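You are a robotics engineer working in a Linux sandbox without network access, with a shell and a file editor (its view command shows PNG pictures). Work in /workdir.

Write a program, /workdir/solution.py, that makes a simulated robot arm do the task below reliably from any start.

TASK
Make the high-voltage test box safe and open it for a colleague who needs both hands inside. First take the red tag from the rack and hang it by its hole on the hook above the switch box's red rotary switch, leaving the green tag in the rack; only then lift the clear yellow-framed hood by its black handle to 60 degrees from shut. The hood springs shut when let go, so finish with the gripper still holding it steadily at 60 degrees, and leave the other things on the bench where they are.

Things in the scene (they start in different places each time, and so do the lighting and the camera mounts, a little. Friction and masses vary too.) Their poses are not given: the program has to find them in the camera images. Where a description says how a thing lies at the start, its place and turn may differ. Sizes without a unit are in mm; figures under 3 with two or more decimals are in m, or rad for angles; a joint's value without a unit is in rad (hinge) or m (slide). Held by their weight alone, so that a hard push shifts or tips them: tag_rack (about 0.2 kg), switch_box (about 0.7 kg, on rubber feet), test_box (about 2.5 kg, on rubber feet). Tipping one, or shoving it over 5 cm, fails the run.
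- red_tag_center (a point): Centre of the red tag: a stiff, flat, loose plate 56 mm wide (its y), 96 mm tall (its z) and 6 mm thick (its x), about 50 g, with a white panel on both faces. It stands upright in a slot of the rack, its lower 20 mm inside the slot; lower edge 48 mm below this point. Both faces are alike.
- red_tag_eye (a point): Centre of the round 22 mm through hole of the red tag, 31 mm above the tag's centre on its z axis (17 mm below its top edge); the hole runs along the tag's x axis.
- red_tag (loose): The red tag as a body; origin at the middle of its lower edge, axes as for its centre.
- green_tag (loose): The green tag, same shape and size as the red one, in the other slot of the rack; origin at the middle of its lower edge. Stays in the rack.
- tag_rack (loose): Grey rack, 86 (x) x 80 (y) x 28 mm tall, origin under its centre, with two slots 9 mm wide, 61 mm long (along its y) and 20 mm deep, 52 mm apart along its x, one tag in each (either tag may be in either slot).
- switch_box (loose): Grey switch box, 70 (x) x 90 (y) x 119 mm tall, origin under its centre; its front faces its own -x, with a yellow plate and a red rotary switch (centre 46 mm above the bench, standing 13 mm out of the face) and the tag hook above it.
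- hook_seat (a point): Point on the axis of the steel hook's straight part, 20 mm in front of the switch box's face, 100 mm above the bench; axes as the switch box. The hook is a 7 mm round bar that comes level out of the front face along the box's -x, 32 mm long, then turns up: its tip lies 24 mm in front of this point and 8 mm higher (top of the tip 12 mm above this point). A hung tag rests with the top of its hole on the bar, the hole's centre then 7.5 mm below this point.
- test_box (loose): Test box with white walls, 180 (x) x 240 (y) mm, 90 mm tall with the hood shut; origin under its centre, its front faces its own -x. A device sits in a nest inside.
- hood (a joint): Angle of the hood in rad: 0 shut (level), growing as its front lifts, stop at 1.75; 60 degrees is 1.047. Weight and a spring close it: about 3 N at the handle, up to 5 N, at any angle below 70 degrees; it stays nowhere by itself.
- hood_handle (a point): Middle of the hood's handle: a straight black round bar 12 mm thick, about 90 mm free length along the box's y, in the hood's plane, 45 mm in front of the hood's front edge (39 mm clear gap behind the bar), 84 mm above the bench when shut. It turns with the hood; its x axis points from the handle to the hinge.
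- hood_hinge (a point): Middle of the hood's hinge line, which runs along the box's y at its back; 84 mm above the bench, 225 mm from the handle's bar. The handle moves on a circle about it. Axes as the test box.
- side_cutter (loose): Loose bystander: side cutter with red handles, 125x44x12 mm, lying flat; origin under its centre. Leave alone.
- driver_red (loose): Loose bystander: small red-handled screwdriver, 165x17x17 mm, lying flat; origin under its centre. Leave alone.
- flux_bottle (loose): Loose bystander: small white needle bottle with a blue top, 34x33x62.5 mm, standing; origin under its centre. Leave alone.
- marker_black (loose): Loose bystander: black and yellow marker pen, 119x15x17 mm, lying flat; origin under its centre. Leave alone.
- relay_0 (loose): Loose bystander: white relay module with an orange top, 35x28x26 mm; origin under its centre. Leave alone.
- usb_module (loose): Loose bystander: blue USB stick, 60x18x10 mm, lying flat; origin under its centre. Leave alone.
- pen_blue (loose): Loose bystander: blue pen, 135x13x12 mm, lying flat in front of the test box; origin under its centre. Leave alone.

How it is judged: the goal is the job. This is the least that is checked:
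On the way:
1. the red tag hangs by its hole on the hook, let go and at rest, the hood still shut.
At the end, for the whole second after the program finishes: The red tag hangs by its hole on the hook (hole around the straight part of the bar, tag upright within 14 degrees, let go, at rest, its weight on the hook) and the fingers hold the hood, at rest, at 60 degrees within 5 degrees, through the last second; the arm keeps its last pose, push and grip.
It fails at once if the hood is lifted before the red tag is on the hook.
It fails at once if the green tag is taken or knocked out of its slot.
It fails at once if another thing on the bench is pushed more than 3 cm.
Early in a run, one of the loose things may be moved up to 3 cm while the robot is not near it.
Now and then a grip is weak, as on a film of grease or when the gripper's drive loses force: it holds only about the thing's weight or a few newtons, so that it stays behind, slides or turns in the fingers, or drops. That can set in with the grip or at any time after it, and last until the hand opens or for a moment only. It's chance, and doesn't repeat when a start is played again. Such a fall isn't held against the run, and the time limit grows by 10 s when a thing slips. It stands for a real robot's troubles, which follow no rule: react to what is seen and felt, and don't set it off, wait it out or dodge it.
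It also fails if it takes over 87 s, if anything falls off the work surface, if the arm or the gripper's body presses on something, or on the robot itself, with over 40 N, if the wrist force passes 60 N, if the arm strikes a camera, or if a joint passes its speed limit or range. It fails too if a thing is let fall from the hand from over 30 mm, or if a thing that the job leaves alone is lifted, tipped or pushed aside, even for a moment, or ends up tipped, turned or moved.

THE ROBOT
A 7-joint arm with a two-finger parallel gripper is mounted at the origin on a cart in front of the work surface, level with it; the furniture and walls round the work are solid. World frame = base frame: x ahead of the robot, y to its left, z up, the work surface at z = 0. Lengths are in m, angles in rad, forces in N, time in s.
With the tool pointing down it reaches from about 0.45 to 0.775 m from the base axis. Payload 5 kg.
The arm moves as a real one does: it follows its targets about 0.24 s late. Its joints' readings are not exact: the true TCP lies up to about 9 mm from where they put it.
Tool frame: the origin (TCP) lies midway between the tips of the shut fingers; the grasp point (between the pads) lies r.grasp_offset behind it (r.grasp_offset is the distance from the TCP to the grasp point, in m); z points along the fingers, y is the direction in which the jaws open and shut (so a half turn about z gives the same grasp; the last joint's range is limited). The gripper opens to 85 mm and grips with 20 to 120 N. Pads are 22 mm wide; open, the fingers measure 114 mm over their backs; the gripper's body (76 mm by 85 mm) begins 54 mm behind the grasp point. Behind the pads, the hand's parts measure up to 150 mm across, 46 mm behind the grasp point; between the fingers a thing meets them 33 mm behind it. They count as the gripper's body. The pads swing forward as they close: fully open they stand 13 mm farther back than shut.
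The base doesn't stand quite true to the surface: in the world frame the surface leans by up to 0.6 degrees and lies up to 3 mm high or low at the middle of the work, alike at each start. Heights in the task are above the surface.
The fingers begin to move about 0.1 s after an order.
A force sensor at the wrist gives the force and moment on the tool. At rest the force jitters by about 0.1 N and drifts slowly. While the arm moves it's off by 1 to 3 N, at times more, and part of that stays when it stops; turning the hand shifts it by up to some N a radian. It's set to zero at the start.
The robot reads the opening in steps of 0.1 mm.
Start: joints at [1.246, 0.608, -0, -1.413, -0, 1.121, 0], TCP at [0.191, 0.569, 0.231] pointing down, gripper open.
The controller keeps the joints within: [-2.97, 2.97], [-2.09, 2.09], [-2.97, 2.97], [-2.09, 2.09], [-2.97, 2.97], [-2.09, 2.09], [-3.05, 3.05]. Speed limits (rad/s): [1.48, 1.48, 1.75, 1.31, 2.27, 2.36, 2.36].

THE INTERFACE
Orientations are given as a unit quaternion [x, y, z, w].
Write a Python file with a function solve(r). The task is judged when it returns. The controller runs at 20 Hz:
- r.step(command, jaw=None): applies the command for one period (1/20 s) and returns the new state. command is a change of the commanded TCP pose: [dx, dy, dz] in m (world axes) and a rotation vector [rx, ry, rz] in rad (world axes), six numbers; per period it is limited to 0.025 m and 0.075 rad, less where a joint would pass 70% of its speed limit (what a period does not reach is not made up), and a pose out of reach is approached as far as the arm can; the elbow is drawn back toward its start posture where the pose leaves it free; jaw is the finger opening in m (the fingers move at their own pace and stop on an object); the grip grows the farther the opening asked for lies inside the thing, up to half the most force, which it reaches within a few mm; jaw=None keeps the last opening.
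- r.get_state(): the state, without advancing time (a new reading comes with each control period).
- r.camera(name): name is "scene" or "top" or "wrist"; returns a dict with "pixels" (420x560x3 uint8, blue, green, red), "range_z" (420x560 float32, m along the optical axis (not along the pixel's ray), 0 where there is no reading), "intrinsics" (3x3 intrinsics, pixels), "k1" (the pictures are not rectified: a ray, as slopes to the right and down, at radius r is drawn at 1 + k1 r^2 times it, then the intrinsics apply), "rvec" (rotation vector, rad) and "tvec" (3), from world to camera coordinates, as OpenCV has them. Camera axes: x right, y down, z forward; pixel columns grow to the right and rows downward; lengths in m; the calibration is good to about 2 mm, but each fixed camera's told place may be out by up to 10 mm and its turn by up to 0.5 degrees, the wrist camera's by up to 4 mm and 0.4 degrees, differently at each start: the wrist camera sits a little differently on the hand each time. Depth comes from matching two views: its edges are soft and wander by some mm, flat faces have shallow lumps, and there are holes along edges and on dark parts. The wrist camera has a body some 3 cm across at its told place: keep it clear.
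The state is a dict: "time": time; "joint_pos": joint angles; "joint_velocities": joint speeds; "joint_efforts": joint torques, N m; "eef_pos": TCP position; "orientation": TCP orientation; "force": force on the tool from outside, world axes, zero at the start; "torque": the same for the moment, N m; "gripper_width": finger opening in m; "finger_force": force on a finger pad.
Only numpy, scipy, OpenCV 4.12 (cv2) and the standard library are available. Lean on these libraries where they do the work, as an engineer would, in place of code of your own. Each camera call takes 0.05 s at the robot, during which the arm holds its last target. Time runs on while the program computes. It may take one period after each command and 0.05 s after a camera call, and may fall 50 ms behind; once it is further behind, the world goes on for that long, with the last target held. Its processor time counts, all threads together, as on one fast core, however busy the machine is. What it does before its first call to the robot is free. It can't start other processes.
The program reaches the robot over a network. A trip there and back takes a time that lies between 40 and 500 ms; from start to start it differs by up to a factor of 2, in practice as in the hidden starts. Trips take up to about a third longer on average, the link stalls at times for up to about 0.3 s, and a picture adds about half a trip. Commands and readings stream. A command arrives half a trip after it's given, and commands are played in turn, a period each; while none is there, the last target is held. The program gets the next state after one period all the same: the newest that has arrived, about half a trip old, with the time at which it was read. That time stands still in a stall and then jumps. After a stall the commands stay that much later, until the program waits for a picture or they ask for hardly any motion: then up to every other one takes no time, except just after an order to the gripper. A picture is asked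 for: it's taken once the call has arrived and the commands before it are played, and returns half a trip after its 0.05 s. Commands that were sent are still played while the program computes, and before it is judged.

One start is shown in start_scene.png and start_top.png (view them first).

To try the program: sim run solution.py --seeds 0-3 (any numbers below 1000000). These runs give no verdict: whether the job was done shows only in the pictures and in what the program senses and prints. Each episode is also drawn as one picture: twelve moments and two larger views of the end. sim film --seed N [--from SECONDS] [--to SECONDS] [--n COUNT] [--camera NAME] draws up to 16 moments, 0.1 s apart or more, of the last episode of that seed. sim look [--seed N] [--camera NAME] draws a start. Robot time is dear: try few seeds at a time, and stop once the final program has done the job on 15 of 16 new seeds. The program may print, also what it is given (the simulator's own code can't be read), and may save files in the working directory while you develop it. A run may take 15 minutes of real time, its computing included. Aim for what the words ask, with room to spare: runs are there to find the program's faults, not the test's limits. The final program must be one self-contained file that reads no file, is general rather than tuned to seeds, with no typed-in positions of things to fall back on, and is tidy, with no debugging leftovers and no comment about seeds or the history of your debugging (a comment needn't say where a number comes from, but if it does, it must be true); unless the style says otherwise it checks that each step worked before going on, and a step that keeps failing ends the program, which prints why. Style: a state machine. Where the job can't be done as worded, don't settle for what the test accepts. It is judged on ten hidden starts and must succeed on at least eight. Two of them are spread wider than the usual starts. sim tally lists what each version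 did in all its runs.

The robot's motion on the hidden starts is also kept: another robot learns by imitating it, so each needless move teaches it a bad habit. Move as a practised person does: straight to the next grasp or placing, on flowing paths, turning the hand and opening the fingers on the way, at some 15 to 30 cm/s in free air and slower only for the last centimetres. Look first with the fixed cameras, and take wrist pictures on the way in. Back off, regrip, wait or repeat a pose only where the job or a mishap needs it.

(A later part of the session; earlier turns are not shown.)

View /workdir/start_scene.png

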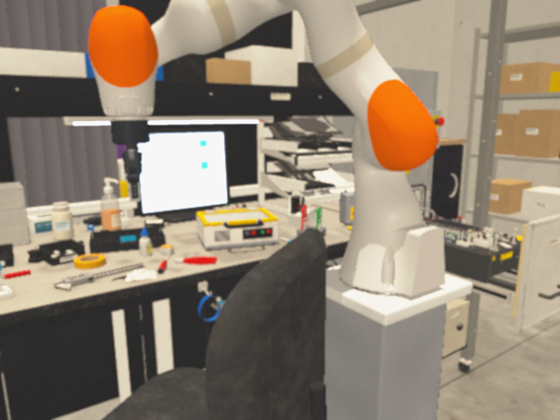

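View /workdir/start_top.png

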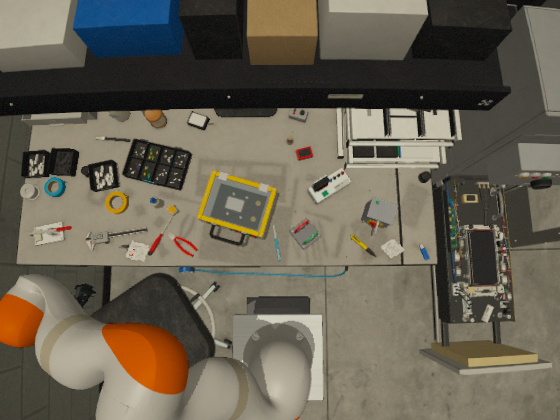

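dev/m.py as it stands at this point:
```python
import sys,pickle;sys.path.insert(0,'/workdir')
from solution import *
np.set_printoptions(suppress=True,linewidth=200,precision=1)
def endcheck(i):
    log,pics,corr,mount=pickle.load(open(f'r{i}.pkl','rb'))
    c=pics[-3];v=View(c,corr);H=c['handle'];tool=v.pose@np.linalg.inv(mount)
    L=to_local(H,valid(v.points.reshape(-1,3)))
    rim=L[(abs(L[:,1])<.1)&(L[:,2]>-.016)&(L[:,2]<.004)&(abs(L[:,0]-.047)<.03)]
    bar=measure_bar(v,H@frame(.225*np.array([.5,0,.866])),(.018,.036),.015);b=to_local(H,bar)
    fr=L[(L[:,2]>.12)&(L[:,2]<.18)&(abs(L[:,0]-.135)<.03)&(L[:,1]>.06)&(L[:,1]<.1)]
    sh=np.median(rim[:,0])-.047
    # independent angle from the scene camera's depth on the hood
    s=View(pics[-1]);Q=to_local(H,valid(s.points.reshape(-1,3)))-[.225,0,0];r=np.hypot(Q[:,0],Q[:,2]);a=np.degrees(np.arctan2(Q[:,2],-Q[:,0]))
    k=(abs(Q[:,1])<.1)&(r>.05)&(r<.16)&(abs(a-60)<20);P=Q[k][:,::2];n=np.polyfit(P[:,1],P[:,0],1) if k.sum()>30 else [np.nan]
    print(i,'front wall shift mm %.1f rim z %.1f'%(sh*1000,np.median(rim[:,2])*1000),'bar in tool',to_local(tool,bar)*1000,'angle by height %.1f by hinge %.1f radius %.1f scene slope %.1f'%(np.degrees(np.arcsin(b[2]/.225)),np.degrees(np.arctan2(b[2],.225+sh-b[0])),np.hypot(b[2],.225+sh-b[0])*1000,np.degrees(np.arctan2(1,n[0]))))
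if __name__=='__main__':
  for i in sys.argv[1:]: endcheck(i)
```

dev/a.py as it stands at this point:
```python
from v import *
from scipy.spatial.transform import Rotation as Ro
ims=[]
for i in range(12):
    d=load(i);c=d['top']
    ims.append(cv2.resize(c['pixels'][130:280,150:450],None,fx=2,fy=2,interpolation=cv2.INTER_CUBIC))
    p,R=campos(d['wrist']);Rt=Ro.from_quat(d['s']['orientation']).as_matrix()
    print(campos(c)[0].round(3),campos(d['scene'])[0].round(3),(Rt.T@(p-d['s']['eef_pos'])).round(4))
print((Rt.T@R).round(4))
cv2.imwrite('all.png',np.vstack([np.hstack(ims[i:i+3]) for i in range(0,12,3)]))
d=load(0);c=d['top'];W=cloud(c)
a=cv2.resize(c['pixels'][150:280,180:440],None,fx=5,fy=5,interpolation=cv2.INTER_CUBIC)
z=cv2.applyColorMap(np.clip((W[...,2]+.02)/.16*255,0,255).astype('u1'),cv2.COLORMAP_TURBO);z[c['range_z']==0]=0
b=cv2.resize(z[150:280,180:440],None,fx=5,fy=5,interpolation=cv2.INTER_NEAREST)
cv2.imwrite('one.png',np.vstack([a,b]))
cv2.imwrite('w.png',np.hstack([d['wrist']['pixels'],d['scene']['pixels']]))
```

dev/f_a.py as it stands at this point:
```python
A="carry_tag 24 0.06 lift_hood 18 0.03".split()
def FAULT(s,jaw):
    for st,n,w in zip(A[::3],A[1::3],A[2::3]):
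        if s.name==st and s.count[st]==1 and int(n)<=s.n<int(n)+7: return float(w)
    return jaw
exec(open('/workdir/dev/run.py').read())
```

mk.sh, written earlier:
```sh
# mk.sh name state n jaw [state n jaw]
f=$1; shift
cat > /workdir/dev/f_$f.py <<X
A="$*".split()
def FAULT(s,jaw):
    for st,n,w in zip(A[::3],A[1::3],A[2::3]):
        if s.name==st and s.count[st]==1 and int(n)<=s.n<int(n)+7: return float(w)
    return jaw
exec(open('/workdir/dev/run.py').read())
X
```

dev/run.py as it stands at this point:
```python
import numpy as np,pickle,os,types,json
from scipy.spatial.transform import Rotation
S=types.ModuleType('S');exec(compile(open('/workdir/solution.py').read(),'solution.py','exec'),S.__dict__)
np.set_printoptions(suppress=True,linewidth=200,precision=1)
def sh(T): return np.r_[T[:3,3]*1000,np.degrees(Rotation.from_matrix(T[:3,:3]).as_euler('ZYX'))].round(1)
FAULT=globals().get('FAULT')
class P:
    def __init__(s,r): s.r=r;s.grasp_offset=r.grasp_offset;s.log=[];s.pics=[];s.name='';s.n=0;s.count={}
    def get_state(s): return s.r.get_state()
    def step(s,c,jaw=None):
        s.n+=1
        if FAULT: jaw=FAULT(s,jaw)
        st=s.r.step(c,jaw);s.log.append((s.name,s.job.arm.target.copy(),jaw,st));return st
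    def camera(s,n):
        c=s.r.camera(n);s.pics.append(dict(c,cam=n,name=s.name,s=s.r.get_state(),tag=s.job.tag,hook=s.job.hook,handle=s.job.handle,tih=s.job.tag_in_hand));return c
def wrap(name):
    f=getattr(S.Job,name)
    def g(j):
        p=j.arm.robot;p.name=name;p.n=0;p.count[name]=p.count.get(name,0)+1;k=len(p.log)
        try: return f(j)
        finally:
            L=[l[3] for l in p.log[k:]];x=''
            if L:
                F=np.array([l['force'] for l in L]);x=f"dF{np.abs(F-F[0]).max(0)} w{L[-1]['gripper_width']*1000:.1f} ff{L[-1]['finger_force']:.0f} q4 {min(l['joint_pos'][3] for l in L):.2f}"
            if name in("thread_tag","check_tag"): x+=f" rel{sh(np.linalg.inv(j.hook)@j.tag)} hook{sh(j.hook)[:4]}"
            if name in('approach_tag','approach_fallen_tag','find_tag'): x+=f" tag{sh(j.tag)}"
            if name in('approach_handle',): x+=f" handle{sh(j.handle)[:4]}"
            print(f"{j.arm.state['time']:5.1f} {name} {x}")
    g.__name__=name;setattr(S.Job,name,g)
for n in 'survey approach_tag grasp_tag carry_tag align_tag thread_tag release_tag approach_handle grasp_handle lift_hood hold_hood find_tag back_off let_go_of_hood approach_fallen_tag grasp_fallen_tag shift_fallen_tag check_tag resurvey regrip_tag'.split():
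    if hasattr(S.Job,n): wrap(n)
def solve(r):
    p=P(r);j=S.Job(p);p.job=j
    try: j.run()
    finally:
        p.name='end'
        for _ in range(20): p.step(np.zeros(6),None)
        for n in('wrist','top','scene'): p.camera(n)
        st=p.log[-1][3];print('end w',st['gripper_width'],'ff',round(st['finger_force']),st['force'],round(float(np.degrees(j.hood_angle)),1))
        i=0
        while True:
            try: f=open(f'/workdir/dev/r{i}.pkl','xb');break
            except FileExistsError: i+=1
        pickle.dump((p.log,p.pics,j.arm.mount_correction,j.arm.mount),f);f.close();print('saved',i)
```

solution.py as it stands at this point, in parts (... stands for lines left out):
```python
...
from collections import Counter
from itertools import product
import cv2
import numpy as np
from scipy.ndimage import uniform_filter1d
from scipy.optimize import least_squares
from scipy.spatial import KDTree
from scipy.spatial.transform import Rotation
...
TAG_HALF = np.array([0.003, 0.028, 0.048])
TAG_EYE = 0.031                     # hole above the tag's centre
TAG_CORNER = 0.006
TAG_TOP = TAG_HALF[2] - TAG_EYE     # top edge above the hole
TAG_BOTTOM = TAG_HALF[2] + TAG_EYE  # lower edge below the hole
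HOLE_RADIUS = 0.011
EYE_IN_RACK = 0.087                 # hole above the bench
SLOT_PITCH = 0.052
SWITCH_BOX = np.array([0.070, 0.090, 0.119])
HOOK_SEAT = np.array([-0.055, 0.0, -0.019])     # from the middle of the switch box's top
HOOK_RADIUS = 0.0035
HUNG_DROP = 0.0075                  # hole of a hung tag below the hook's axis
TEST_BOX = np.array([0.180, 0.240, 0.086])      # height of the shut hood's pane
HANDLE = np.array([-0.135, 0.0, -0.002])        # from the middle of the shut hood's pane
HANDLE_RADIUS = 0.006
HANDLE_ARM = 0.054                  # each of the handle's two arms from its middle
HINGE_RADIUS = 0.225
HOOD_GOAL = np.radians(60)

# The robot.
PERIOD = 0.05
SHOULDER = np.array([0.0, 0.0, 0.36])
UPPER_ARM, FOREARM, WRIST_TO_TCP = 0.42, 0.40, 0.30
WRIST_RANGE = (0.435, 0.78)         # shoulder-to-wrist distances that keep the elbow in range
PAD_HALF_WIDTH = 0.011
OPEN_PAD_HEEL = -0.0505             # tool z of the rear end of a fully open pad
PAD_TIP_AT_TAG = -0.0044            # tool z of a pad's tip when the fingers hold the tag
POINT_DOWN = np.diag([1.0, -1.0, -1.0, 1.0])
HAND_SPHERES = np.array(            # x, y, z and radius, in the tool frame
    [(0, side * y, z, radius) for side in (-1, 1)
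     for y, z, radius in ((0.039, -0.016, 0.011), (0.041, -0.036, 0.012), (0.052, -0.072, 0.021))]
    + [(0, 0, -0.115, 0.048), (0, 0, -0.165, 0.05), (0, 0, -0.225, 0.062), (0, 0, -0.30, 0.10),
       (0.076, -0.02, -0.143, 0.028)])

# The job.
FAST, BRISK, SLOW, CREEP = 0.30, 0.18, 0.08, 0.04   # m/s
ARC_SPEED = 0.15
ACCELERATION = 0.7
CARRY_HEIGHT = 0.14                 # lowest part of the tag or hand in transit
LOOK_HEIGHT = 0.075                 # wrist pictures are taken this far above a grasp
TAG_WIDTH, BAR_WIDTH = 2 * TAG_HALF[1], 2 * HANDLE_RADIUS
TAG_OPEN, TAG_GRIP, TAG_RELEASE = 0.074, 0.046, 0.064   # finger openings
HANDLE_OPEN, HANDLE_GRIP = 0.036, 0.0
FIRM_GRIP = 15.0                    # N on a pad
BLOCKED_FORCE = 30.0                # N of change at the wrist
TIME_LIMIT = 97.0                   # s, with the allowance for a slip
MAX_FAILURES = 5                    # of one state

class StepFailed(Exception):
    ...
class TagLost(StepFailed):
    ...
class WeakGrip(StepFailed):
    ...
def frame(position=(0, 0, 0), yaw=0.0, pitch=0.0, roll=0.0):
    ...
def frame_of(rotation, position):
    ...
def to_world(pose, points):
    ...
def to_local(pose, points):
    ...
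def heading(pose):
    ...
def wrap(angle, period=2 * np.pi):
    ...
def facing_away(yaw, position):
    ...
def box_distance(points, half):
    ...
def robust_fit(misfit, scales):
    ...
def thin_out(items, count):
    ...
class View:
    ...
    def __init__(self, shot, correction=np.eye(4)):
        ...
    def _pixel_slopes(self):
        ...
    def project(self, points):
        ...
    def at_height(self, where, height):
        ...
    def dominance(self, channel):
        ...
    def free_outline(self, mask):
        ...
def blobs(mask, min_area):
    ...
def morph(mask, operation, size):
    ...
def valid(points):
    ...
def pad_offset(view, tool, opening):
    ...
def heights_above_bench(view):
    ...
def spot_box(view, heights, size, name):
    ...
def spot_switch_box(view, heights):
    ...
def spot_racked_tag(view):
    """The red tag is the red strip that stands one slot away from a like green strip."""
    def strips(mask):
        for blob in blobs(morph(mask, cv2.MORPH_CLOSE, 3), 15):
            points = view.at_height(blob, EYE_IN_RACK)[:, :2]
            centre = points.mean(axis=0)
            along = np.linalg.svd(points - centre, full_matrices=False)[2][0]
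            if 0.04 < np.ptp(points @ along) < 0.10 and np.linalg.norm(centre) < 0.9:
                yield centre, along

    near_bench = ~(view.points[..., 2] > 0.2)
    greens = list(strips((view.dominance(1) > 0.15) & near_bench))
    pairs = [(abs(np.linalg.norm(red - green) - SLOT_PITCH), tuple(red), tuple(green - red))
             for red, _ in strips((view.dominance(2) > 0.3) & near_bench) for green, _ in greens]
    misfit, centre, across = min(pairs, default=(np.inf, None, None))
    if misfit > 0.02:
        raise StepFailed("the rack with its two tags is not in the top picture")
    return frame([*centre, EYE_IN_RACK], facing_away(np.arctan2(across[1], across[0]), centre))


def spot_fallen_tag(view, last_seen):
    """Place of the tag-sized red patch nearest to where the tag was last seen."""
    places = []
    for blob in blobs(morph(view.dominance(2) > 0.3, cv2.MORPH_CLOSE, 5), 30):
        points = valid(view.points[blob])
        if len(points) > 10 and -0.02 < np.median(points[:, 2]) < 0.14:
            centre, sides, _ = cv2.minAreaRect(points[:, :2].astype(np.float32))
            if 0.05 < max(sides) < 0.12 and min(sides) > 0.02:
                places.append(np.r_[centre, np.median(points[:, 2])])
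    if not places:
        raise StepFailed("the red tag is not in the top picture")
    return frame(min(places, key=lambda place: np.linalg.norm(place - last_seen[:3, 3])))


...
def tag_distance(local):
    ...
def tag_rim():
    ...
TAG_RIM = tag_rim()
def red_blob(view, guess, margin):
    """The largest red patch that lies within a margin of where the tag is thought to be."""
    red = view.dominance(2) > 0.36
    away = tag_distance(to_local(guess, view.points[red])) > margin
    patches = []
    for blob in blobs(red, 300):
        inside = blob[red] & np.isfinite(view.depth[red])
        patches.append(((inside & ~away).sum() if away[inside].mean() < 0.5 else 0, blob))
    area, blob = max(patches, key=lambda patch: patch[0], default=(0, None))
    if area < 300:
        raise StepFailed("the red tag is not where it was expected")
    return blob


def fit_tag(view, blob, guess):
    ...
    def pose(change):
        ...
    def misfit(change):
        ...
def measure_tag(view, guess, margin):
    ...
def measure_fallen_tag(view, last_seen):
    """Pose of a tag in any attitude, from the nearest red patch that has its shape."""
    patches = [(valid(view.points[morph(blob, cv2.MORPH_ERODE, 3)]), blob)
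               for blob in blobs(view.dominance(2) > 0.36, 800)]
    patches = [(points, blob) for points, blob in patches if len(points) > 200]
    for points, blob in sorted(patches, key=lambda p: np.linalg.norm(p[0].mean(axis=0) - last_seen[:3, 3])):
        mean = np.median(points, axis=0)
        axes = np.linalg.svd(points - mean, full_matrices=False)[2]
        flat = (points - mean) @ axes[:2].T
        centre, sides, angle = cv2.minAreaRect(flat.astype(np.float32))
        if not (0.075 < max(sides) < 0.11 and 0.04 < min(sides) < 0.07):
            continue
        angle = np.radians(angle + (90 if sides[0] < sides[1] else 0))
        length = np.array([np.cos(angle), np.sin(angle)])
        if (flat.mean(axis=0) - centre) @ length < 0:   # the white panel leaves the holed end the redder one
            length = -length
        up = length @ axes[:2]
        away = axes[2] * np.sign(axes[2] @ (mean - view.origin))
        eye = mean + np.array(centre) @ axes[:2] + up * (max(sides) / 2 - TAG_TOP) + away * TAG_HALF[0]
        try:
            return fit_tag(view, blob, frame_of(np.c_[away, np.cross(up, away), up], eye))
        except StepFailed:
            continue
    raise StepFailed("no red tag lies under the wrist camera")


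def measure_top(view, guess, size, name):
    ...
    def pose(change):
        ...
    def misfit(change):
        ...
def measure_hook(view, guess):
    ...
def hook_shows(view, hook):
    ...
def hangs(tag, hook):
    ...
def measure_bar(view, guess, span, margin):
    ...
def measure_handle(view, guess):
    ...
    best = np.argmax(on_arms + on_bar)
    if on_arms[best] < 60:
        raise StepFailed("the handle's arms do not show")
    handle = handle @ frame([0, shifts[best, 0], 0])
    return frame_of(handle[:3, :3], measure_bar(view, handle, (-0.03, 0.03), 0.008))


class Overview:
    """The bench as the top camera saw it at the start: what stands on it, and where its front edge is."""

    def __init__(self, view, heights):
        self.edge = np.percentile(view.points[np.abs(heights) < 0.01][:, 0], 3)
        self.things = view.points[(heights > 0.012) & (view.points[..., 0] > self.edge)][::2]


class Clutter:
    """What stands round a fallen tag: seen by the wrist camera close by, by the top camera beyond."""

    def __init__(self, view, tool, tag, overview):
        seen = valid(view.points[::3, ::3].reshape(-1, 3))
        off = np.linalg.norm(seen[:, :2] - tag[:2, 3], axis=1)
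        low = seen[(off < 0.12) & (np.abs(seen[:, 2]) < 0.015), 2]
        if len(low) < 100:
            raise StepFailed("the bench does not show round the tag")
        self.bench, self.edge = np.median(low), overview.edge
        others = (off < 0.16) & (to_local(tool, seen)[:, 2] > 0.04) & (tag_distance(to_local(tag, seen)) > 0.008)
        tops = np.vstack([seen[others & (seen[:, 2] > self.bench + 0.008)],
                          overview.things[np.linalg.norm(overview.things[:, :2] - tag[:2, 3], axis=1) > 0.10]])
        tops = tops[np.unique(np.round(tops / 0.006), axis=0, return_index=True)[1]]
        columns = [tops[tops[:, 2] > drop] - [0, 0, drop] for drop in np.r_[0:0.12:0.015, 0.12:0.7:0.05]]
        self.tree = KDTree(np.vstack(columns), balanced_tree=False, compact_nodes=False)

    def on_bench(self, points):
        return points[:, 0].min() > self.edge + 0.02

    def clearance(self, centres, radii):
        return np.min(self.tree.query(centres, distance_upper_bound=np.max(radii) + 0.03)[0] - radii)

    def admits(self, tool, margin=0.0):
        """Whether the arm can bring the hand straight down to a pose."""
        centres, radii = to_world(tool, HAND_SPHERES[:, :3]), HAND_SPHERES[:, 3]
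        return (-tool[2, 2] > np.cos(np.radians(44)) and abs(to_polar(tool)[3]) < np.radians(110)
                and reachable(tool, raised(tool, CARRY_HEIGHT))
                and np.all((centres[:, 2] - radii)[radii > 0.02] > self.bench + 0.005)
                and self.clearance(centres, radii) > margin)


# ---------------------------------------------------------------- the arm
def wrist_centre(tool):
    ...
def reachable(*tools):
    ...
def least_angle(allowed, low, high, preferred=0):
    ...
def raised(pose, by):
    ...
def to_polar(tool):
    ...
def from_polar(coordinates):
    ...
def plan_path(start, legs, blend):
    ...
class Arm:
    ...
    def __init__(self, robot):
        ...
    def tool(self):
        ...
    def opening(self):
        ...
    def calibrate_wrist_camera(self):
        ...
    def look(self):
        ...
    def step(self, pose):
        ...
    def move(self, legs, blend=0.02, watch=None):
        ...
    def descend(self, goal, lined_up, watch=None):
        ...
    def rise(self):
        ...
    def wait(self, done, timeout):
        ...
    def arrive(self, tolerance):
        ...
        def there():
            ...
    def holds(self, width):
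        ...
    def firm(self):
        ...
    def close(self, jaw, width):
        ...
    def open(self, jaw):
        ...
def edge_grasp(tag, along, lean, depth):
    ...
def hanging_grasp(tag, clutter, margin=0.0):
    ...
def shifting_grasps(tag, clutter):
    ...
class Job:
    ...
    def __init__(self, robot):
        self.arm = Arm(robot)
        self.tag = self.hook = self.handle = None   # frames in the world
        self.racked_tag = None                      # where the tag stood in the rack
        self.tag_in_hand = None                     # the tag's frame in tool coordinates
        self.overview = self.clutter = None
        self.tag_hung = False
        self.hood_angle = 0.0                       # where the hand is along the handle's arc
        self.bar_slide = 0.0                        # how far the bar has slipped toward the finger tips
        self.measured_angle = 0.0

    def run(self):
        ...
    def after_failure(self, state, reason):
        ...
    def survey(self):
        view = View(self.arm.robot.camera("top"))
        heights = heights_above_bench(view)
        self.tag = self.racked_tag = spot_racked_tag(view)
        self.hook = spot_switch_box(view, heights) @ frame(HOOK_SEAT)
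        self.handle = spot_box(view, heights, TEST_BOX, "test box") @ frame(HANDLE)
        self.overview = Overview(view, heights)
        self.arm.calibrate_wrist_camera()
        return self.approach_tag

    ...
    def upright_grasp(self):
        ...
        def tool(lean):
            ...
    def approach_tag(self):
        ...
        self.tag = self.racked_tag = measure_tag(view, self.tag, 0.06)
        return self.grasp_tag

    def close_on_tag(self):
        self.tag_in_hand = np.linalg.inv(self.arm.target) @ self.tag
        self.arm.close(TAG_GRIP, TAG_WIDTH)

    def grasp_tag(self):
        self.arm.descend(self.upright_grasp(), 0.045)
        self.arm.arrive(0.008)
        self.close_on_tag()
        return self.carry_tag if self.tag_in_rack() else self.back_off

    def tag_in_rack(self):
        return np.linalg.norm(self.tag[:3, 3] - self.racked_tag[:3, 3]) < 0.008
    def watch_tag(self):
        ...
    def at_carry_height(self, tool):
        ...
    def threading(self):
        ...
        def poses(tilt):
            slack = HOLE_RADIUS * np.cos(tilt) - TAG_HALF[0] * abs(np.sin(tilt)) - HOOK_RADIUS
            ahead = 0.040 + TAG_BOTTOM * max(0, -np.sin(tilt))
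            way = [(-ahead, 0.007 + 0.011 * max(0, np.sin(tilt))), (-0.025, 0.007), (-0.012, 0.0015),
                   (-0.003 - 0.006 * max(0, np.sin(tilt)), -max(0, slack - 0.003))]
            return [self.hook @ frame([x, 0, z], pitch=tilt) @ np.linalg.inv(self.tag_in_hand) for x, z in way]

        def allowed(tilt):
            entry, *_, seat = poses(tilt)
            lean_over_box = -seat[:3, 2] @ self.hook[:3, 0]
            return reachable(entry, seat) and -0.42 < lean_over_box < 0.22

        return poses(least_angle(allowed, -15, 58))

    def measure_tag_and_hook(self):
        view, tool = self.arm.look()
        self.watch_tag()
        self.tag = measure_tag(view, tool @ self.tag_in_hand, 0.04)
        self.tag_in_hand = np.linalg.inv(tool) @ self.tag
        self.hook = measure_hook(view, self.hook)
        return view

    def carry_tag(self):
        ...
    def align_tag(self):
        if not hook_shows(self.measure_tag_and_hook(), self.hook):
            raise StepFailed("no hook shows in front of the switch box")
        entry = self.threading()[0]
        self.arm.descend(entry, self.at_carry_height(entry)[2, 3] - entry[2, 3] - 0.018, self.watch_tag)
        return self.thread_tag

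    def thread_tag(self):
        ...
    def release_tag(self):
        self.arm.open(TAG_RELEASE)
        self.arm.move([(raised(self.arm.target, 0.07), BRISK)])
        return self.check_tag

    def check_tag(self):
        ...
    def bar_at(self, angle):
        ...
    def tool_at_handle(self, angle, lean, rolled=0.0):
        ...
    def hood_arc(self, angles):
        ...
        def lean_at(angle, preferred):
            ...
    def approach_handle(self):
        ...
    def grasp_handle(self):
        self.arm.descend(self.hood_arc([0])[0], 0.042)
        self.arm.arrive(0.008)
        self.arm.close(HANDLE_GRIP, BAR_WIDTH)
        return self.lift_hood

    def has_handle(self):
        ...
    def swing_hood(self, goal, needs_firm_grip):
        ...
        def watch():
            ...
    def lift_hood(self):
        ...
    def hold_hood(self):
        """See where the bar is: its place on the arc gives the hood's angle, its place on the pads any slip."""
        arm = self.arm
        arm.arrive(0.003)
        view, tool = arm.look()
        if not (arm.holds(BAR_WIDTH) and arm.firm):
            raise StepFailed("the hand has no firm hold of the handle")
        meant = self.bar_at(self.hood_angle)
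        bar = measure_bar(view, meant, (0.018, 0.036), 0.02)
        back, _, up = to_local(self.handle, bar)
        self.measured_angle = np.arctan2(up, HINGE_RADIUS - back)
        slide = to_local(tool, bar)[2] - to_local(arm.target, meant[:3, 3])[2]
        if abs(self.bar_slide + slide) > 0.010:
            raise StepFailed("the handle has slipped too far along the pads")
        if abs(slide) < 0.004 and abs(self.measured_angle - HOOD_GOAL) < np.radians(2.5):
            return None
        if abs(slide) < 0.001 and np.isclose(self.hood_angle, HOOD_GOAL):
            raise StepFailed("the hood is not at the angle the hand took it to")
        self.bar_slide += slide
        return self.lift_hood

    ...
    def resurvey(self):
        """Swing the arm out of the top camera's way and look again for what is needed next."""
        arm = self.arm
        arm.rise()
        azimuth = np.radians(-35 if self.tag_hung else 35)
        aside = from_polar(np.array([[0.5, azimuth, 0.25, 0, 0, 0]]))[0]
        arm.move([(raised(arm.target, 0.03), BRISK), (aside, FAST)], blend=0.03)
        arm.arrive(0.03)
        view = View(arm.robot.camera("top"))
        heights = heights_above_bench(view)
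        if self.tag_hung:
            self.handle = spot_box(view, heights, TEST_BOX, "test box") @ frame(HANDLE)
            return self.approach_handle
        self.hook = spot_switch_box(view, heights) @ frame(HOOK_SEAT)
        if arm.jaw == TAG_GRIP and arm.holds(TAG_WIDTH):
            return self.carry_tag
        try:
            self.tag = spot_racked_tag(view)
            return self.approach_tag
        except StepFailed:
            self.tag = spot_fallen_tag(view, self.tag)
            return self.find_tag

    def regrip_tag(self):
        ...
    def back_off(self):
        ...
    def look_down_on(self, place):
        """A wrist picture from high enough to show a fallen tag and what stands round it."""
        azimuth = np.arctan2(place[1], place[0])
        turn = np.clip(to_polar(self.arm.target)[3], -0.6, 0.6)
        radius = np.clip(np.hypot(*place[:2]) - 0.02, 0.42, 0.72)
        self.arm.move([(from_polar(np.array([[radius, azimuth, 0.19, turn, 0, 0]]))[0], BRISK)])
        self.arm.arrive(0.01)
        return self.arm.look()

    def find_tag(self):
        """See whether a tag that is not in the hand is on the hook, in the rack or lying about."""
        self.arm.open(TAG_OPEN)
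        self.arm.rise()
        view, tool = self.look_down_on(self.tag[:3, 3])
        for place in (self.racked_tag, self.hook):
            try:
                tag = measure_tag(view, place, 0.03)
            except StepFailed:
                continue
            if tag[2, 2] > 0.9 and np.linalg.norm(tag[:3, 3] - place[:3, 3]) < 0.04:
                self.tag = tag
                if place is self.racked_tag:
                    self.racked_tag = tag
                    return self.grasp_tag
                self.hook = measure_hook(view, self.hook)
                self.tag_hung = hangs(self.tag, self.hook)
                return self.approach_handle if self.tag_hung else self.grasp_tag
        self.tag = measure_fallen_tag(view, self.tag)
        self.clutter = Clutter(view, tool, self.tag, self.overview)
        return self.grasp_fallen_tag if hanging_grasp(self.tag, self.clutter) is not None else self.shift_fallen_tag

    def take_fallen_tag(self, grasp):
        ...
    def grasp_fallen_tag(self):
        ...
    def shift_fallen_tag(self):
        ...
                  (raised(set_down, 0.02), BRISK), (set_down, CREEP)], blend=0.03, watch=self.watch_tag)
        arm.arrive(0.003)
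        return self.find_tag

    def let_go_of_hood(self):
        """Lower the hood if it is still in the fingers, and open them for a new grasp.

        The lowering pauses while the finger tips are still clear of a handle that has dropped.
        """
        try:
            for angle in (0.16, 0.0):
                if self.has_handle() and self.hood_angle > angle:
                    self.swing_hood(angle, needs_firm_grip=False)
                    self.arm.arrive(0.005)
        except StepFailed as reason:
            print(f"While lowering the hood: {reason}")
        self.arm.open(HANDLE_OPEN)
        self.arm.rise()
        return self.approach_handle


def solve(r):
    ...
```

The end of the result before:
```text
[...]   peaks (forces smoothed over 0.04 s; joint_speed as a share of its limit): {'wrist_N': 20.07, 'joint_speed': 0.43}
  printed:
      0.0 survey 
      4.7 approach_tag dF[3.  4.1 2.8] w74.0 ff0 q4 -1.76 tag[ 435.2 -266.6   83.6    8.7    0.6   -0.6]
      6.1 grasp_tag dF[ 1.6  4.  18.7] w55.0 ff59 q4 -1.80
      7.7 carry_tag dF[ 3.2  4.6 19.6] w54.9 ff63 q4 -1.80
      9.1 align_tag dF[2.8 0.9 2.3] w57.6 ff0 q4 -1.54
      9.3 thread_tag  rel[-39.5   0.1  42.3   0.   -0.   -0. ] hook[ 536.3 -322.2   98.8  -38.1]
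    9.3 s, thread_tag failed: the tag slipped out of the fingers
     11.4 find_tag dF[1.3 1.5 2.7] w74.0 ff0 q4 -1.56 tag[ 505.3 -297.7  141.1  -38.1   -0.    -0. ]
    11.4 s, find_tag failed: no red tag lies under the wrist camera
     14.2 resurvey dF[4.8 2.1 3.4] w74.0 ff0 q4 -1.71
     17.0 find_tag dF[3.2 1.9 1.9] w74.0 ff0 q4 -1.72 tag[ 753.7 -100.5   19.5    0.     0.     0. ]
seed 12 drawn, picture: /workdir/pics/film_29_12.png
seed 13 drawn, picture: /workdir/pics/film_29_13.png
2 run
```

```bash
cd /workdir/dev; ls r*.pkl; cat > an2.py <<'E'
from m import *
ims=[]
for i in sys.argv[2:]:
    log,pics,corr,mount=pickle.load(open(f'r{i}.pkl','rb'));n=0
    for c in pics:
        if c['name'] in sys.argv[1].split(',') and n<4:
            im=(255*(c['pixels']/255)**.7).astype('u1');cv2.putText(im,f"{i} {c['name']}",(5,20),0,.7,(0,255,255));ims.append(im);n+=1
while len(ims)%4: ims.append(ims[0]*0)
cv2.imwrite('all.png',np.vstack([np.hstack(ims[i:i+4]) for i in range(0,len(ims),4)]))
E
python3 an2.py find_tag,resurvey 10; cd ..; sim film --seed 13 --from 9 --to 14.5 --n 6 --camera wrist; sim film --seed 13 --from 14 --to 14.2 --n 1 --camera top
```

View /workdir/dev/all.png

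```text
r0.pkl
r1.pkl
r10.pkl
r2.pkl
r3.pkl
r4.pkl
r5.pkl
r6.pkl
r7.pkl
r8.pkl
r9.pkl
picture: /workdir/pics/part_0_13.png
picture: /workdir/pics/part_1_13.png
```

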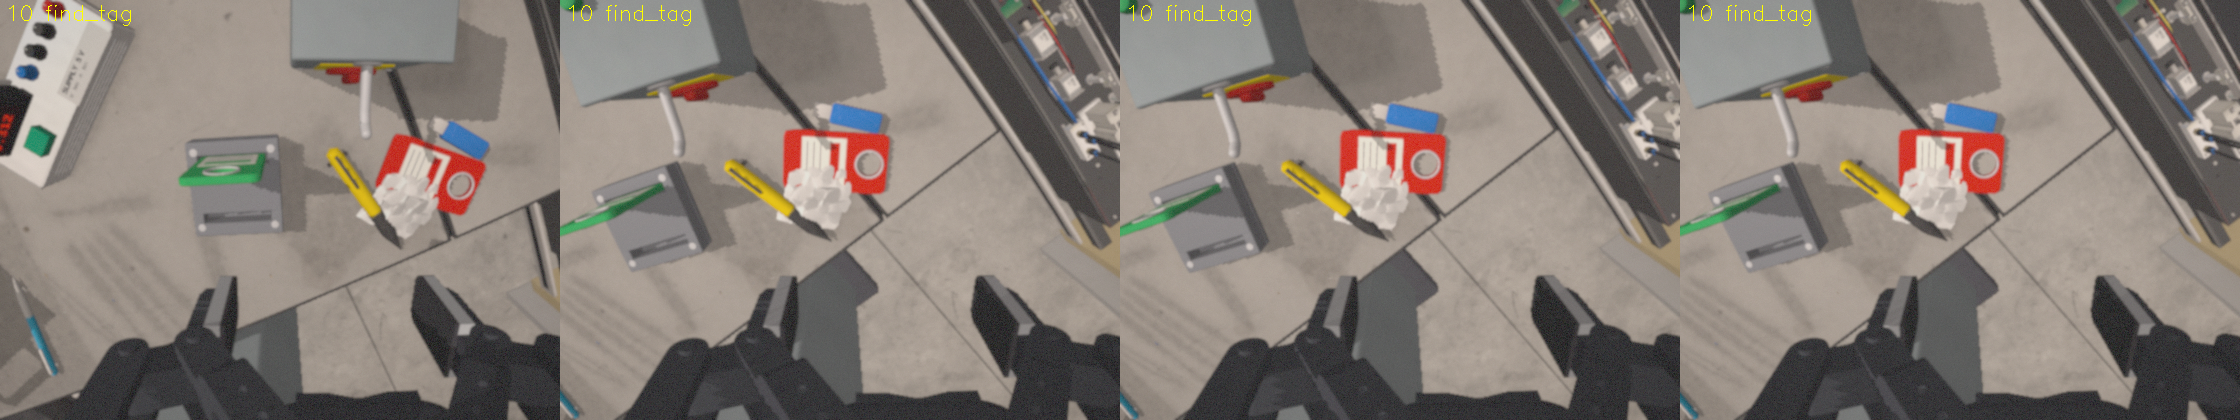

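View /workdir/pics/part_0_13.png

View /workdir/pics/part_1_13.png

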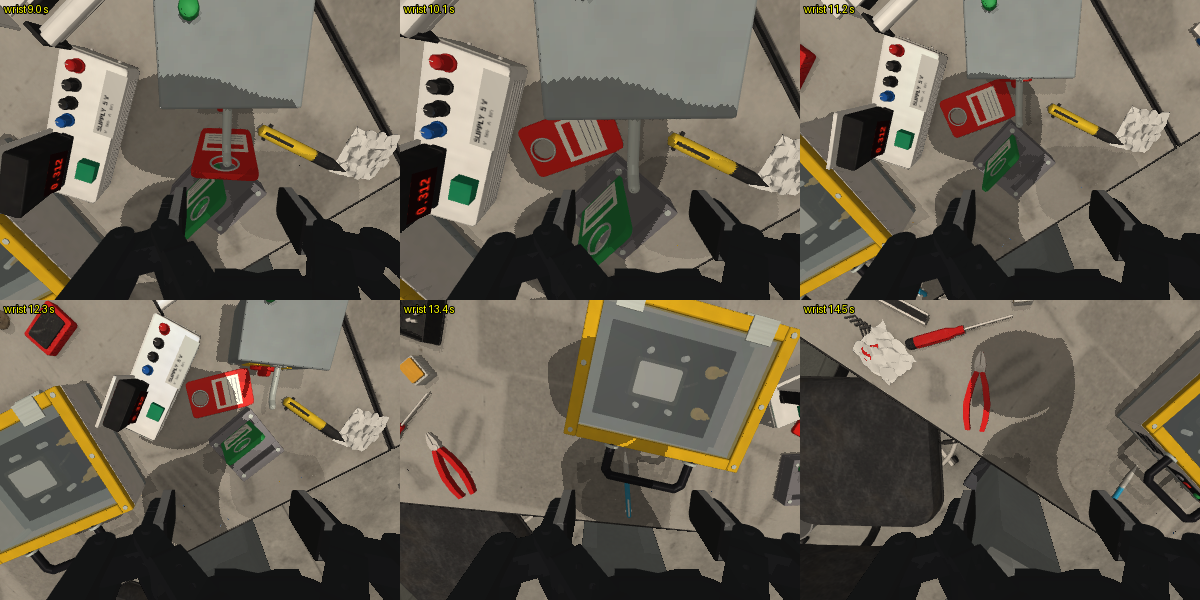

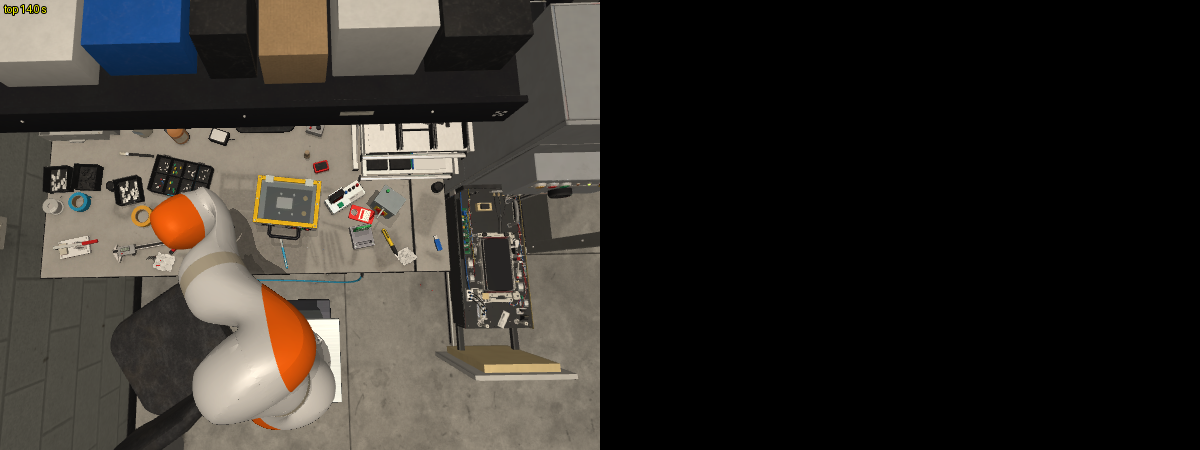

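```bash
cd /workdir/dev; cat > m5.py <<'E'
from m import *
import glob
def clr(P,x0,x1):
    # distance to swept tag+finger footprint
    return box_distance(P[:,:2]-[(x0+x1)/2,0],[(x1-x0)/2,.042]).min()*1000
for f in sorted(glob.glob('r*.pkl')):
    log,pics,corr,mount=pickle.load(open(f,'rb'));c=[p for p in pics if p['name']=='approach_tag'][0];v=View(c,corr);H=pics[-1]['hook']
    G=valid(v.points[morph(v.dominance(1)>.2,cv2.MORPH_ERODE,3)]);T=measure_tag(v,c['tag'],.06);G=G[(np.linalg.norm(G-T[:3,3],axis=1)<.075)&(G[:,2]>.08)]
    side=np.sign(np.median(to_local(T,G)[:,0]));rack=to_local(H,to_world(T,[[side*.026+a,b,0] for a in np.linspace(-.043,.043,9) for b in np.linspace(-.04,.04,9)]))
    L=to_local(H,G);print(f,len(G),(to_local(T,G).mean(0)*1000),'green clr %.0f rack clr %.0f'%(clr(L,-.051,.008),box_distance(rack[:,:2]+[.02,0],[.023,.028]).min()*1000),L[np.argmin(np.linalg.norm(L[:,:2]+[.03,0],axis=1))]*1000)
E
python3 m5.py
```

```text
r0.pkl 1305 [-50.8   0.5   9.5] green clr 35 rack clr 41 [  1.5  78.1 -16.7]
r1.pkl 1380 [-49.9   0.9   9.9] green clr 151 rack clr 153 [-129.7  171.1   -9.1]
r10.pkl 1033 [51.7  1.9 14.4] green clr 21 rack clr 26 [-51.5  62.9 -14.4]
r2.pkl 1311 [-50.7   0.9   9.9] green clr 123 rack clr 124 [ -2.1 164.6  -9.2]
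r3.pkl 1308 [-50.6  -0.2  10.2] green clr 95 rack clr 97 [-51.3 137.4 -12.1]
r4.pkl 1290 [-50.2   0.9   9. ] green clr 173 rack clr 174 [-39.2 215.4 -12.7]
r5.pkl 1348 [-50.2   1.4   9.7] green clr 136 rack clr 139 [-87.3 172.8  -7.4]
r6.pkl 1154 [52.7  0.9 14.3] green clr 8 rack clr 7 [-36.4  50.4  -8.5]
r7.pkl 1123 [52.5  1.4 14.6] green clr 57 rack clr 58 [-98.2  73.2 -13. ]
r8.pkl 1148 [52.3  1.3 14.4] green clr 72 rack clr 67 [-39.4 114.4  -9.4]
r9.pkl 1182 [-50.3   1.    8.7] green clr 42 rack clr 39 [-77.6  74.6 -17.4]
```

```bash
cd /workdir; cat > dev/ed.py <<'E'
s=open('/workdir/solution.py').read()
def rep(a,b):
    global s
    assert s.count(a)==1,(s.count(a),a)
    s=s.replace(a,b)
def between(a,b,new):
    global s
    i=s.index(a);j=s.index(b,i);s=s[:i]+new+s[j:]
def save(): open('/workdir/solution.py','w').write(s)
E
python3 - <<'E'
exec(open('dev/ed.py').read())
rep('''    """The red tag is the red strip that stands one slot away from a like green strip."""''','''    """The red tag is the red strip that stands one slot away from a like green strip.

    Returns its frame, and how far along that frame's x the green tag stands.
    """''')
rep('''    return frame([*centre, EYE_IN_RACK], facing_away(np.arctan2(across[1], across[0]), centre))
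''','''    tag = frame([*centre, EYE_IN_RACK], facing_away(np.arctan2(across[1], across[0]), centre))
    return tag, np.copysign(SLOT_PITCH, tag[:2, 0] @ across)
''')
rep("self.tag = self.racked_tag = spot_racked_tag(view)\n","self.racked_tag, self.green_offset = spot_racked_tag(view)\n        self.tag = self.racked_tag\n")
rep("            self.tag = spot_racked_tag(view)\n","            self.tag, self.green_offset = spot_racked_tag(view)\n")
rep("""        self.tag_in_hand = None  ""","""        self.green_offset = None                    # the green tag's place along the racked tag's x
        self.entry = (0.040, 0.0)                   # the tag's distance from the seat, and yaw, before threading
        self.tag_in_hand = None  """)
between("            ahead = 0.040 + TAG","        def allowed(tilt)",'''            ahead, yaw = self.entry
            way = [(-ahead - TAG_BOTTOM * max(0, -np.sin(tilt)), 0.011 + 0.007 * max(0, np.sin(tilt)), yaw),
                   (-0.026, 0.0085, yaw), (-0.012, 0.0015, yaw / 2),
                   (-0.003 - 0.006 * max(0, np.sin(tilt)), -max(0, slack - 0.003), 0)]
            return [self.hook @ frame([x, 0, z], turn, tilt) @ np.linalg.inv(self.tag_in_hand) for x, z, turn in way]

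''')
rep("    def measure_tag_and_hook(self):",'''    def choose_entry(self):
        """Come down square in front of the hook, or closer and askew if the green tag is in the way."""
        green = to_world(self.racked_tag, [[self.green_offset, y, 0] for y in np.linspace(-1, 1, 15) * TAG_HALF[1]])

        def room(entry):
            ahead, yaw = entry
            fingers = self.hook @ frame([-ahead, 0, 0], yaw)
            gap = box_distance(to_local(fingers, green)[:, :2], FINGERS_HALF).min() - TAG_HALF[0]
            return min(gap, 0.005)

        return max([(ahead, yaw) for yaw in (0.0, 0.15, -0.15, 0.3, -0.3, 0.4, -0.4) for ahead in (0.040, 0.035)],
                   key=room)

    def measure_tag_and_hook(self):''')
rep("""        entry = self.threading()[0]
        self.arm.descend""","""        self.entry = self.choose_entry()
        entry = self.threading()[0]
        self.arm.descend""")
rep("OPEN_PAD_HEEL =","FINGERS_HALF = np.array([PAD_HALF_WIDTH, 0.0425])   # footprint of the fingers when they hold the tag\nOPEN_PAD_HEEL =")
# fallen tag
rep("if 0.05 < max(sides) < 0.12 and min(sides) > 0.02:","if 0.05 < max(sides) < 0.15 and min(sides) > 0.02 and np.linalg.norm(centre - last_seen[:2, 3]) < 0.2:")
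between("    patches = [(valid(view.points[morph(blob, cv2.MORPH_ERODE, 3)]), blob)","    for points, blob in sorted(patches",'''    red = view.dominance(2) > 0.36
    depth = np.nan_to_num(view.depth)
    window = np.ones((3, 3), np.uint8)
    steps = cv2.dilate(depth, window) - cv2.erode(np.where(depth > 0, depth, np.float32(9)), window) > 0.006
    patches = [(valid(view.points[core]), red & morph(core, cv2.MORPH_DILATE, 7))
               for core in blobs(morph(red & ~steps, cv2.MORPH_ERODE, 3), 500)]
    patches = [(points, blob) for points, blob in patches if len(points) > 200]
''')
rep("0.075 < max(sides) < 0.11 and 0.04 < min(sides) < 0.07","0.07 < max(sides) < 0.11 and 0.04 < min(sides) < 0.07")
between("class Overview","    def on_bench",'''class Overview:
    """The bench as the top camera saw it at the start: its front edge, what stands on it, what hangs over it."""

    def __init__(self, view, heights):
        x = view.points[..., 0]
        self.edge = np.percentile(x[np.abs(heights) < 0.01], 3)
        self.things = view.points[(heights > 0.02) & (x > self.edge)][::2]
        overhead = x[(heights > 0.35) & (x > self.edge + 0.1)]
        self.overhang = np.percentile(overhead, 5) if len(overhead) else np.inf


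class Clutter:
    """What stands round a fallen tag: seen by the wrist camera close by, by the top camera beyond.

    Each point counts as a column down to the bench. Low, pale things are paper, which gives way.
    """

    def __init__(self, view, tool, tag, overview):
        known = np.isfinite(view.depth[::3, ::3])
        seen = view.points[::3, ::3][known].astype(float)
        paleness = view.bgr[::3, ::3][known].min(axis=1)
        off = np.linalg.norm(seen[:, :2] - tag[:2, 3], axis=1)
        low = (off < 0.12) & (np.abs(seen[:, 2]) < 0.015)
        if low.sum() < 100:
            raise StepFailed("the bench does not show round the tag")
        self.bench, self.edge = np.median(seen[low, 2]), overview.edge
        solid = seen[:, 2] - self.bench > np.where(paleness > 0.9 * np.median(paleness[low]), 0.02, 0.006)
        others = (off < 0.16) & (to_local(tool, seen)[:, 2] > 0.04) & (tag_distance(to_local(tag, seen)) > 0.004)
        beyond = np.linalg.norm(overview.things[:, :2] - tag[:2, 3], axis=1) > 0.10
        tops = np.vstack([seen[solid & others], overview.things[beyond]])
        tops = tops[np.unique(np.round(tops / 0.005), axis=0, return_index=True)[1]]
        columns = [tops[tops[:, 2] > drop] - [0, 0, drop] for drop in np.r_[0:0.12:0.012, 0.12:0.7:0.05]]
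        self.tree = KDTree(np.vstack(columns), balanced_tree=False, compact_nodes=False)

''')
rep("for y, z, radius in ((0.039, -0.016, 0.011), (0.041, -0.036, 0.012), (0.052, -0.072, 0.021))]","for y, z, radius in ((0.035, -0.014, 0.009), (0.038, -0.032, 0.011), (0.048, -0.07, 0.021))]")
rep("TAG_OPEN, TAG_GRIP, TAG_RELEASE = 0.074, 0.046, 0.064   #","TAG_OPEN, TAG_AJAR, TAG_GRIP = 0.074, 0.064, 0.046  #")
rep("self.arm.open(TAG_RELEASE)","self.arm.open(TAG_AJAR)")
rep("        self.arm.open(TAG_OPEN)\n        self.arm.rise()\n","        self.arm.open(TAG_AJAR)\n        self.arm.rise()\n")
rep("""    def grasp_tag(self):
""","""    def grasp_tag(self):
        self.arm.jaw = TAG_OPEN
""")
rep("        radius = np.clip(np.hypot(*place[:2]) - 0.02, 0.42, 0.72)\n","""        farthest = min(0.72, (self.overview.overhang - 0.13) / np.cos(azimuth))
        radius = np.clip(np.hypot(*place[:2]) - 0.02, 0.42, farthest)
""")
# lowering
rep("""        The lowering pauses while the finger tips are still clear of a handle that has dropped.
""","""        The lowering pauses while the finger tips are still clear of a handle that has dropped,
        and ends just short of shut, so that the hand cannot press the hood down.
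""")
rep("for angle in (0.16, 0.0):","for angle in (0.17, 0.07):")
rep("""        if abs(self.bar_slide + slide) > 0.010:
            raise StepFailed("the handle has slipped too far along the pads")
        if abs(slide) < 0.004 and abs(self.measured_angle - HOOD_GOAL) < np.radians(2.5):
            return None
""","""        if abs(slide) < 0.004 and abs(self.measured_angle - HOOD_GOAL) < np.radians(2):
            return None
        self.bar_slide += slide
        if abs(self.bar_slide) > 0.010:
            raise StepFailed("the handle has slipped too far along the pads")
""")
rep("""        self.bar_slide += slide
        return self.lift_hood""","        return self.lift_hood")
save()
E
cd dev; python3 - <<'E'
s=open('run.py').read()
s=s.replace("""            print(f"{j.arm""","""            if name in('find_tag','grasp_fallen_tag','shift_fallen_tag'): pickle.dump((p.log,[c for c in p.pics if c['name'] not in('approach_tag',)][-4:]+p.pics[:1],j.arm.mount_correction,j.arm.mount),open(f'/workdir/dev/k{os.getpid()}_{int(p.pics[0]["tvec"][0]*1e5)}.pkl','wb'))
            print(f"{j.arm""")
open('run.py','w').write(s)
E
cat > t4.py <<'E'
from m import *
import time
log,pics,corr,mount=pickle.load(open(sys.argv[1],'rb'));top=[p for p in pics if p['cam']=='top' and p['name']=='survey'][0];v=View(top);O=Overview(v,heights_above_bench(v));print(O.edge,O.overhang,len(O.things))
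for c in pics:
    if c['name']=='find_tag':
        t=time.time();v=View(c,corr);T=measure_fallen_tag(v,c['tag']);C=Clutter(v,v.pose@np.linalg.inv(mount),T,O);g=hanging_grasp(T,C)
        print(T[:3,3]*1000,T[:3,2]*10,C.bench,None if g is None else np.degrees(to_polar(g)),time.time()-t)
        try: print([np.degrees(to_polar(x)[3:]) for x in shifting_grasps(T,C)],time.time()-t)
        except StepFailed as e: print(e,time.time()-t)
E
python3 t4.py r10.pkl; sh mk.sh a carry_tag 21 0.06 lift_hood 18 0.03; cd ..;  sim run dev/f_a.py --seeds 2-5 | grep -v -E "drawn|survey|approach_|peaks|printed"
```

```text
0.32755882 0.64515644 22065
[ 414.9 -443.8    1.2] [ 6.9  7.2 -0. ] -0.0013428330421447754 None 0.17378950119018555
there is no room to take hold of the fallen tag 0.19690394401550293
[ 370.8 -489.1   -0.2] [-6.9 -7.3  0. ] -0.0026040077209472656 None 0.12311077117919922
there is no room to take hold of the fallen tag 0.14774346351623535
[ 370.6 -488.7   -0.3] [-7.  -7.2  0. ] -0.0026651322841644287 None 0.11586737632751465
there is no room to take hold of the fallen tag 0.12273859977722168
[ 370.7 -488.7   -0.4] [-6.9 -7.2  0. ] -0.0026205629110336304 None 0.1257185935974121
there is no room to take hold of the fallen tag 0.1495497226715088
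[ 370.7 -488.7   -0.5] [-6.9 -7.2 -0. ] -0.002664908766746521 None 0.1168978214263916
there is no room to take hold of the fallen tag 0.1418933868408203
seed 2: ran (16.52 s, 0.84 s of it while the program computed)
      6.1 grasp_tag dF[ 1.   2.2 11.8] w54.9 ff61 q4 -1.69
      7.8 carry_tag dF[ 3.1  2.4 16.3] w48.0 ff0 q4 -1.69
    7.8 s, carry_tag failed: the tag slipped out of the fingers
      9.8 find_tag dF[2.3 1.8 2.9] w64.0 ff0 q4 -1.64 tag[ 484.  -340.8   13.2  139.8   81.5   49.3]
      9.8 shift_fallen_tag 
    9.8 s, shift_fallen_tag failed: there is no room to take hold of the fallen tag
     11.0 find_tag dF[0.6 1.  0.8] w64.0 ff0 q4 -1.65 tag[ 484.1 -402.4    7.   140.    81.7 -130.9]
     11.0 shift_fallen_tag 
    11.0 s, shift_fallen_tag failed: there is no room to take hold of the fallen tag
     12.3 find_tag dF[0.7 1.7 1. ] w64.0 ff0 q4 -1.55 tag[ 483.9 -402.9    6.4  139.8   81.9 -131. ]
     12.3 shift_fallen_tag 
    12.3 s, shift_fallen_tag failed: there is no room to take hold of the fallen tag
     12.8 find_tag dF[0. 0. 0.] w64.0 ff0 q4 -1.42 tag[ 483.8 -402.9    6.6  138.9   82.1 -131.9]
     12.8 shift_fallen_tag 
    12.8 s, shift_fallen_tag failed: there is no room to take hold of the fallen tag
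     13.2 find_tag dF[0. 0. 0.] w64.0 ff0 q4 -1.42 tag[ 483.8 -402.9    6.6  140.7   81.9 -130.2]
     13.2 shift_fallen_tag 
    13.2 s, shift_fallen_tag failed: there is no room to take hold of the fallen tag
    Giving up: shift_fallen_tag failed 5 times
    end w 0.063986 ff 0 [-1.9 -1.  -0.2] 0.0
    saved 14
seed 3: ran (16.28 s, 0.87 s of it while the program computed)
      5.8 grasp_tag dF[ 2.1  2.4 20.4] w55.0 ff59 q4 -1.78
      7.5 carry_tag dF[ 3.6  2.5 20.8] w47.2 ff0 q4 -1.78
    7.5 s, carry_tag failed: the tag slipped out of the fingers
      9.3 find_tag dF[3.1 3.3 2.1] w64.0 ff0 q4 -1.80 tag[ 505.3 -315.1    0.5   56.3   89.6 -164. ]
      9.3 shift_fallen_tag 
    9.3 s, shift_fallen_tag failed: there is no room to take hold of the fallen tag
     10.8 find_tag dF[1.2 1.8 1.2] w64.0 ff0 q4 -1.81 tag[ 552.1 -274.9    1.    25.9   89.4  -14.5]
     10.8 shift_fallen_tag 
    10.8 s, shift_fallen_tag failed: there is no room to take hold of the fallen tag
     12.2 find_tag dF[1.6 1.2 0.7] w64.0 ff0 q4 -1.54 tag[ 552.2 -274.6    1.2   -7.1   89.3  -47.4]
     12.2 shift_fallen_tag 
    12.2 s, shift_fallen_tag failed: there is no room to take hold of the fallen tag
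     12.6 find_tag dF[0. 0. 0.] w64.0 ff0 q4 -1.46 tag[ 552.2 -274.6    1.   -29.6   89.3  -70.2]
     12.6 shift_fallen_tag 
    12.6 s, shift_fallen_tag failed: there is no room to take hold of the fallen tag
     13.0 find_tag dF[0. 0. 0.] w64.0 ff0 q4 -1.46 tag[ 552.1 -274.7    1.1  -12.    89.1  -52.5]
     13.0 shift_fallen_tag 
    13.0 s, shift_fallen_tag failed: there is no room to take hold of the fallen tag
    Giving up: shift_fallen_tag failed 5 times
    end w 0.063986 ff 0 [ 0.  -1.9 -0.4] 0.0
    saved 12
seed 4: ran (17.52 s, 1.02 s of it while the program computed)
      6.3 grasp_tag dF[ 4.3  1.6 32.1] w55.2 ff44 q4 -1.79
      8.0 carry_tag dF[ 4.4  2.3 16.9] w48.0 ff0 q4 -1.76
    8.0 s, carry_tag failed: the tag slipped out of the fingers
      9.9 find_tag dF[1.6 3.1 1.8] w64.0 ff0 q4 -1.65 tag[ 502.2 -142.1    4.4  112.3   85.1 -147.1]
      9.9 shift_fallen_tag 
    9.9 s, shift_fallen_tag failed: there is no room to take hold of the fallen tag
     11.9 find_tag dF[1.8 1.6 1.3] w64.0 ff0 q4 -1.77 tag[515.  -80.5  10.5  91.8  84.3  12.4]
     11.9 shift_fallen_tag 
    11.9 s, shift_fallen_tag failed: there is no room to take hold of the fallen tag
     13.2 find_tag dF[0.8 1.7 0.4] w64.0 ff0 q4 -1.78 tag[515.4 -80.5  10.7  87.2  84.5   7.9]
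     13.2 shift_fallen_tag 
    13.2 s, shift_fallen_tag failed: there is no room to take hold of the fallen tag
     13.7 find_tag dF[0. 0. 0.] w64.0 ff0 q4 -1.78 tag[515.3 -80.5  10.7  88.7  84.2   9.4]
     13.7 shift_fallen_tag 
    13.7 s, shift_fallen_tag failed: there is no room to take hold of the fallen tag
     14.2 find_tag dF[0. 0. 0.] w64.0 ff0 q4 -1.77 tag[515.3 -80.4  10.7  84.8  84.4   5.4]
     14.2 shift_fallen_tag 
    14.2 s, shift_fallen_tag failed: there is no room to take hold of the fallen tag
    Giving up: shift_fallen_tag failed 5 times
    end w 0.063986 ff 0 [-0.3  2.7  0.2] 0.0
    saved 13
seed 5: ran (14.81 s, 0.89 s of it while the program computed)
      6.3 grasp_tag dF[ 2.   1.3 21.2] w54.9 ff60 q4 -1.32
      7.9 carry_tag dF[ 3.5  2.5 14.7] w47.2 ff0 q4 -1.32
    7.9 s, carry_tag failed: the tag slipped out of the fingers
      9.5 find_tag dF[2.5 3.8 1.4] w64.0 ff0 q4 -1.40 tag[ 536.7 -407.5    0.6  -14.6   89.8  -60.5]
      9.5 shift_fallen_tag 
    9.5 s, shift_fallen_tag failed: there is no room to take hold of the fallen tag
     10.5 find_tag dF[1.6 1.  0.8] w64.0 ff0 q4 -1.39 tag[ 536.4 -407.4    0.6    5.3   89.5  -40.6]
     10.5 shift_fallen_tag 
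    10.5 s, shift_fallen_tag failed: there is no room to take hold of the fallen tag
     10.9 find_tag dF[0. 0. 0.] w64.0 ff0 q4 -1.25 tag[ 536.4 -407.4    0.4  -38.5   89.6  -84.3]
     10.9 shift_fallen_tag 
    10.9 s, shift_fallen_tag failed: there is no room to take hold of the fallen tag
     11.3 find_tag dF[0. 0. 0.] w64.0 ff0 q4 -1.24 tag[ 536.4 -407.5    0.5  -17.1   89.4  -62.9]
     11.3 shift_fallen_tag 
    11.3 s, shift_fallen_tag failed: there is no room to take hold of the fallen tag
     11.7 find_tag dF[0. 0. 0.] w64.0 ff0 q4 -1.25 tag[ 536.4 -407.5    0.6  -30.    89.3  -75.9]
     11.7 shift_fallen_tag 
    11.7 s, shift_fallen_tag failed: there is no room to take hold of the fallen tag
    Giving up: shift_fallen_tag failed 5 times
    end w 0.063986 ff 0 [ 3.4 -1.5 -0. ] 0.0
    saved 11
4 run
```

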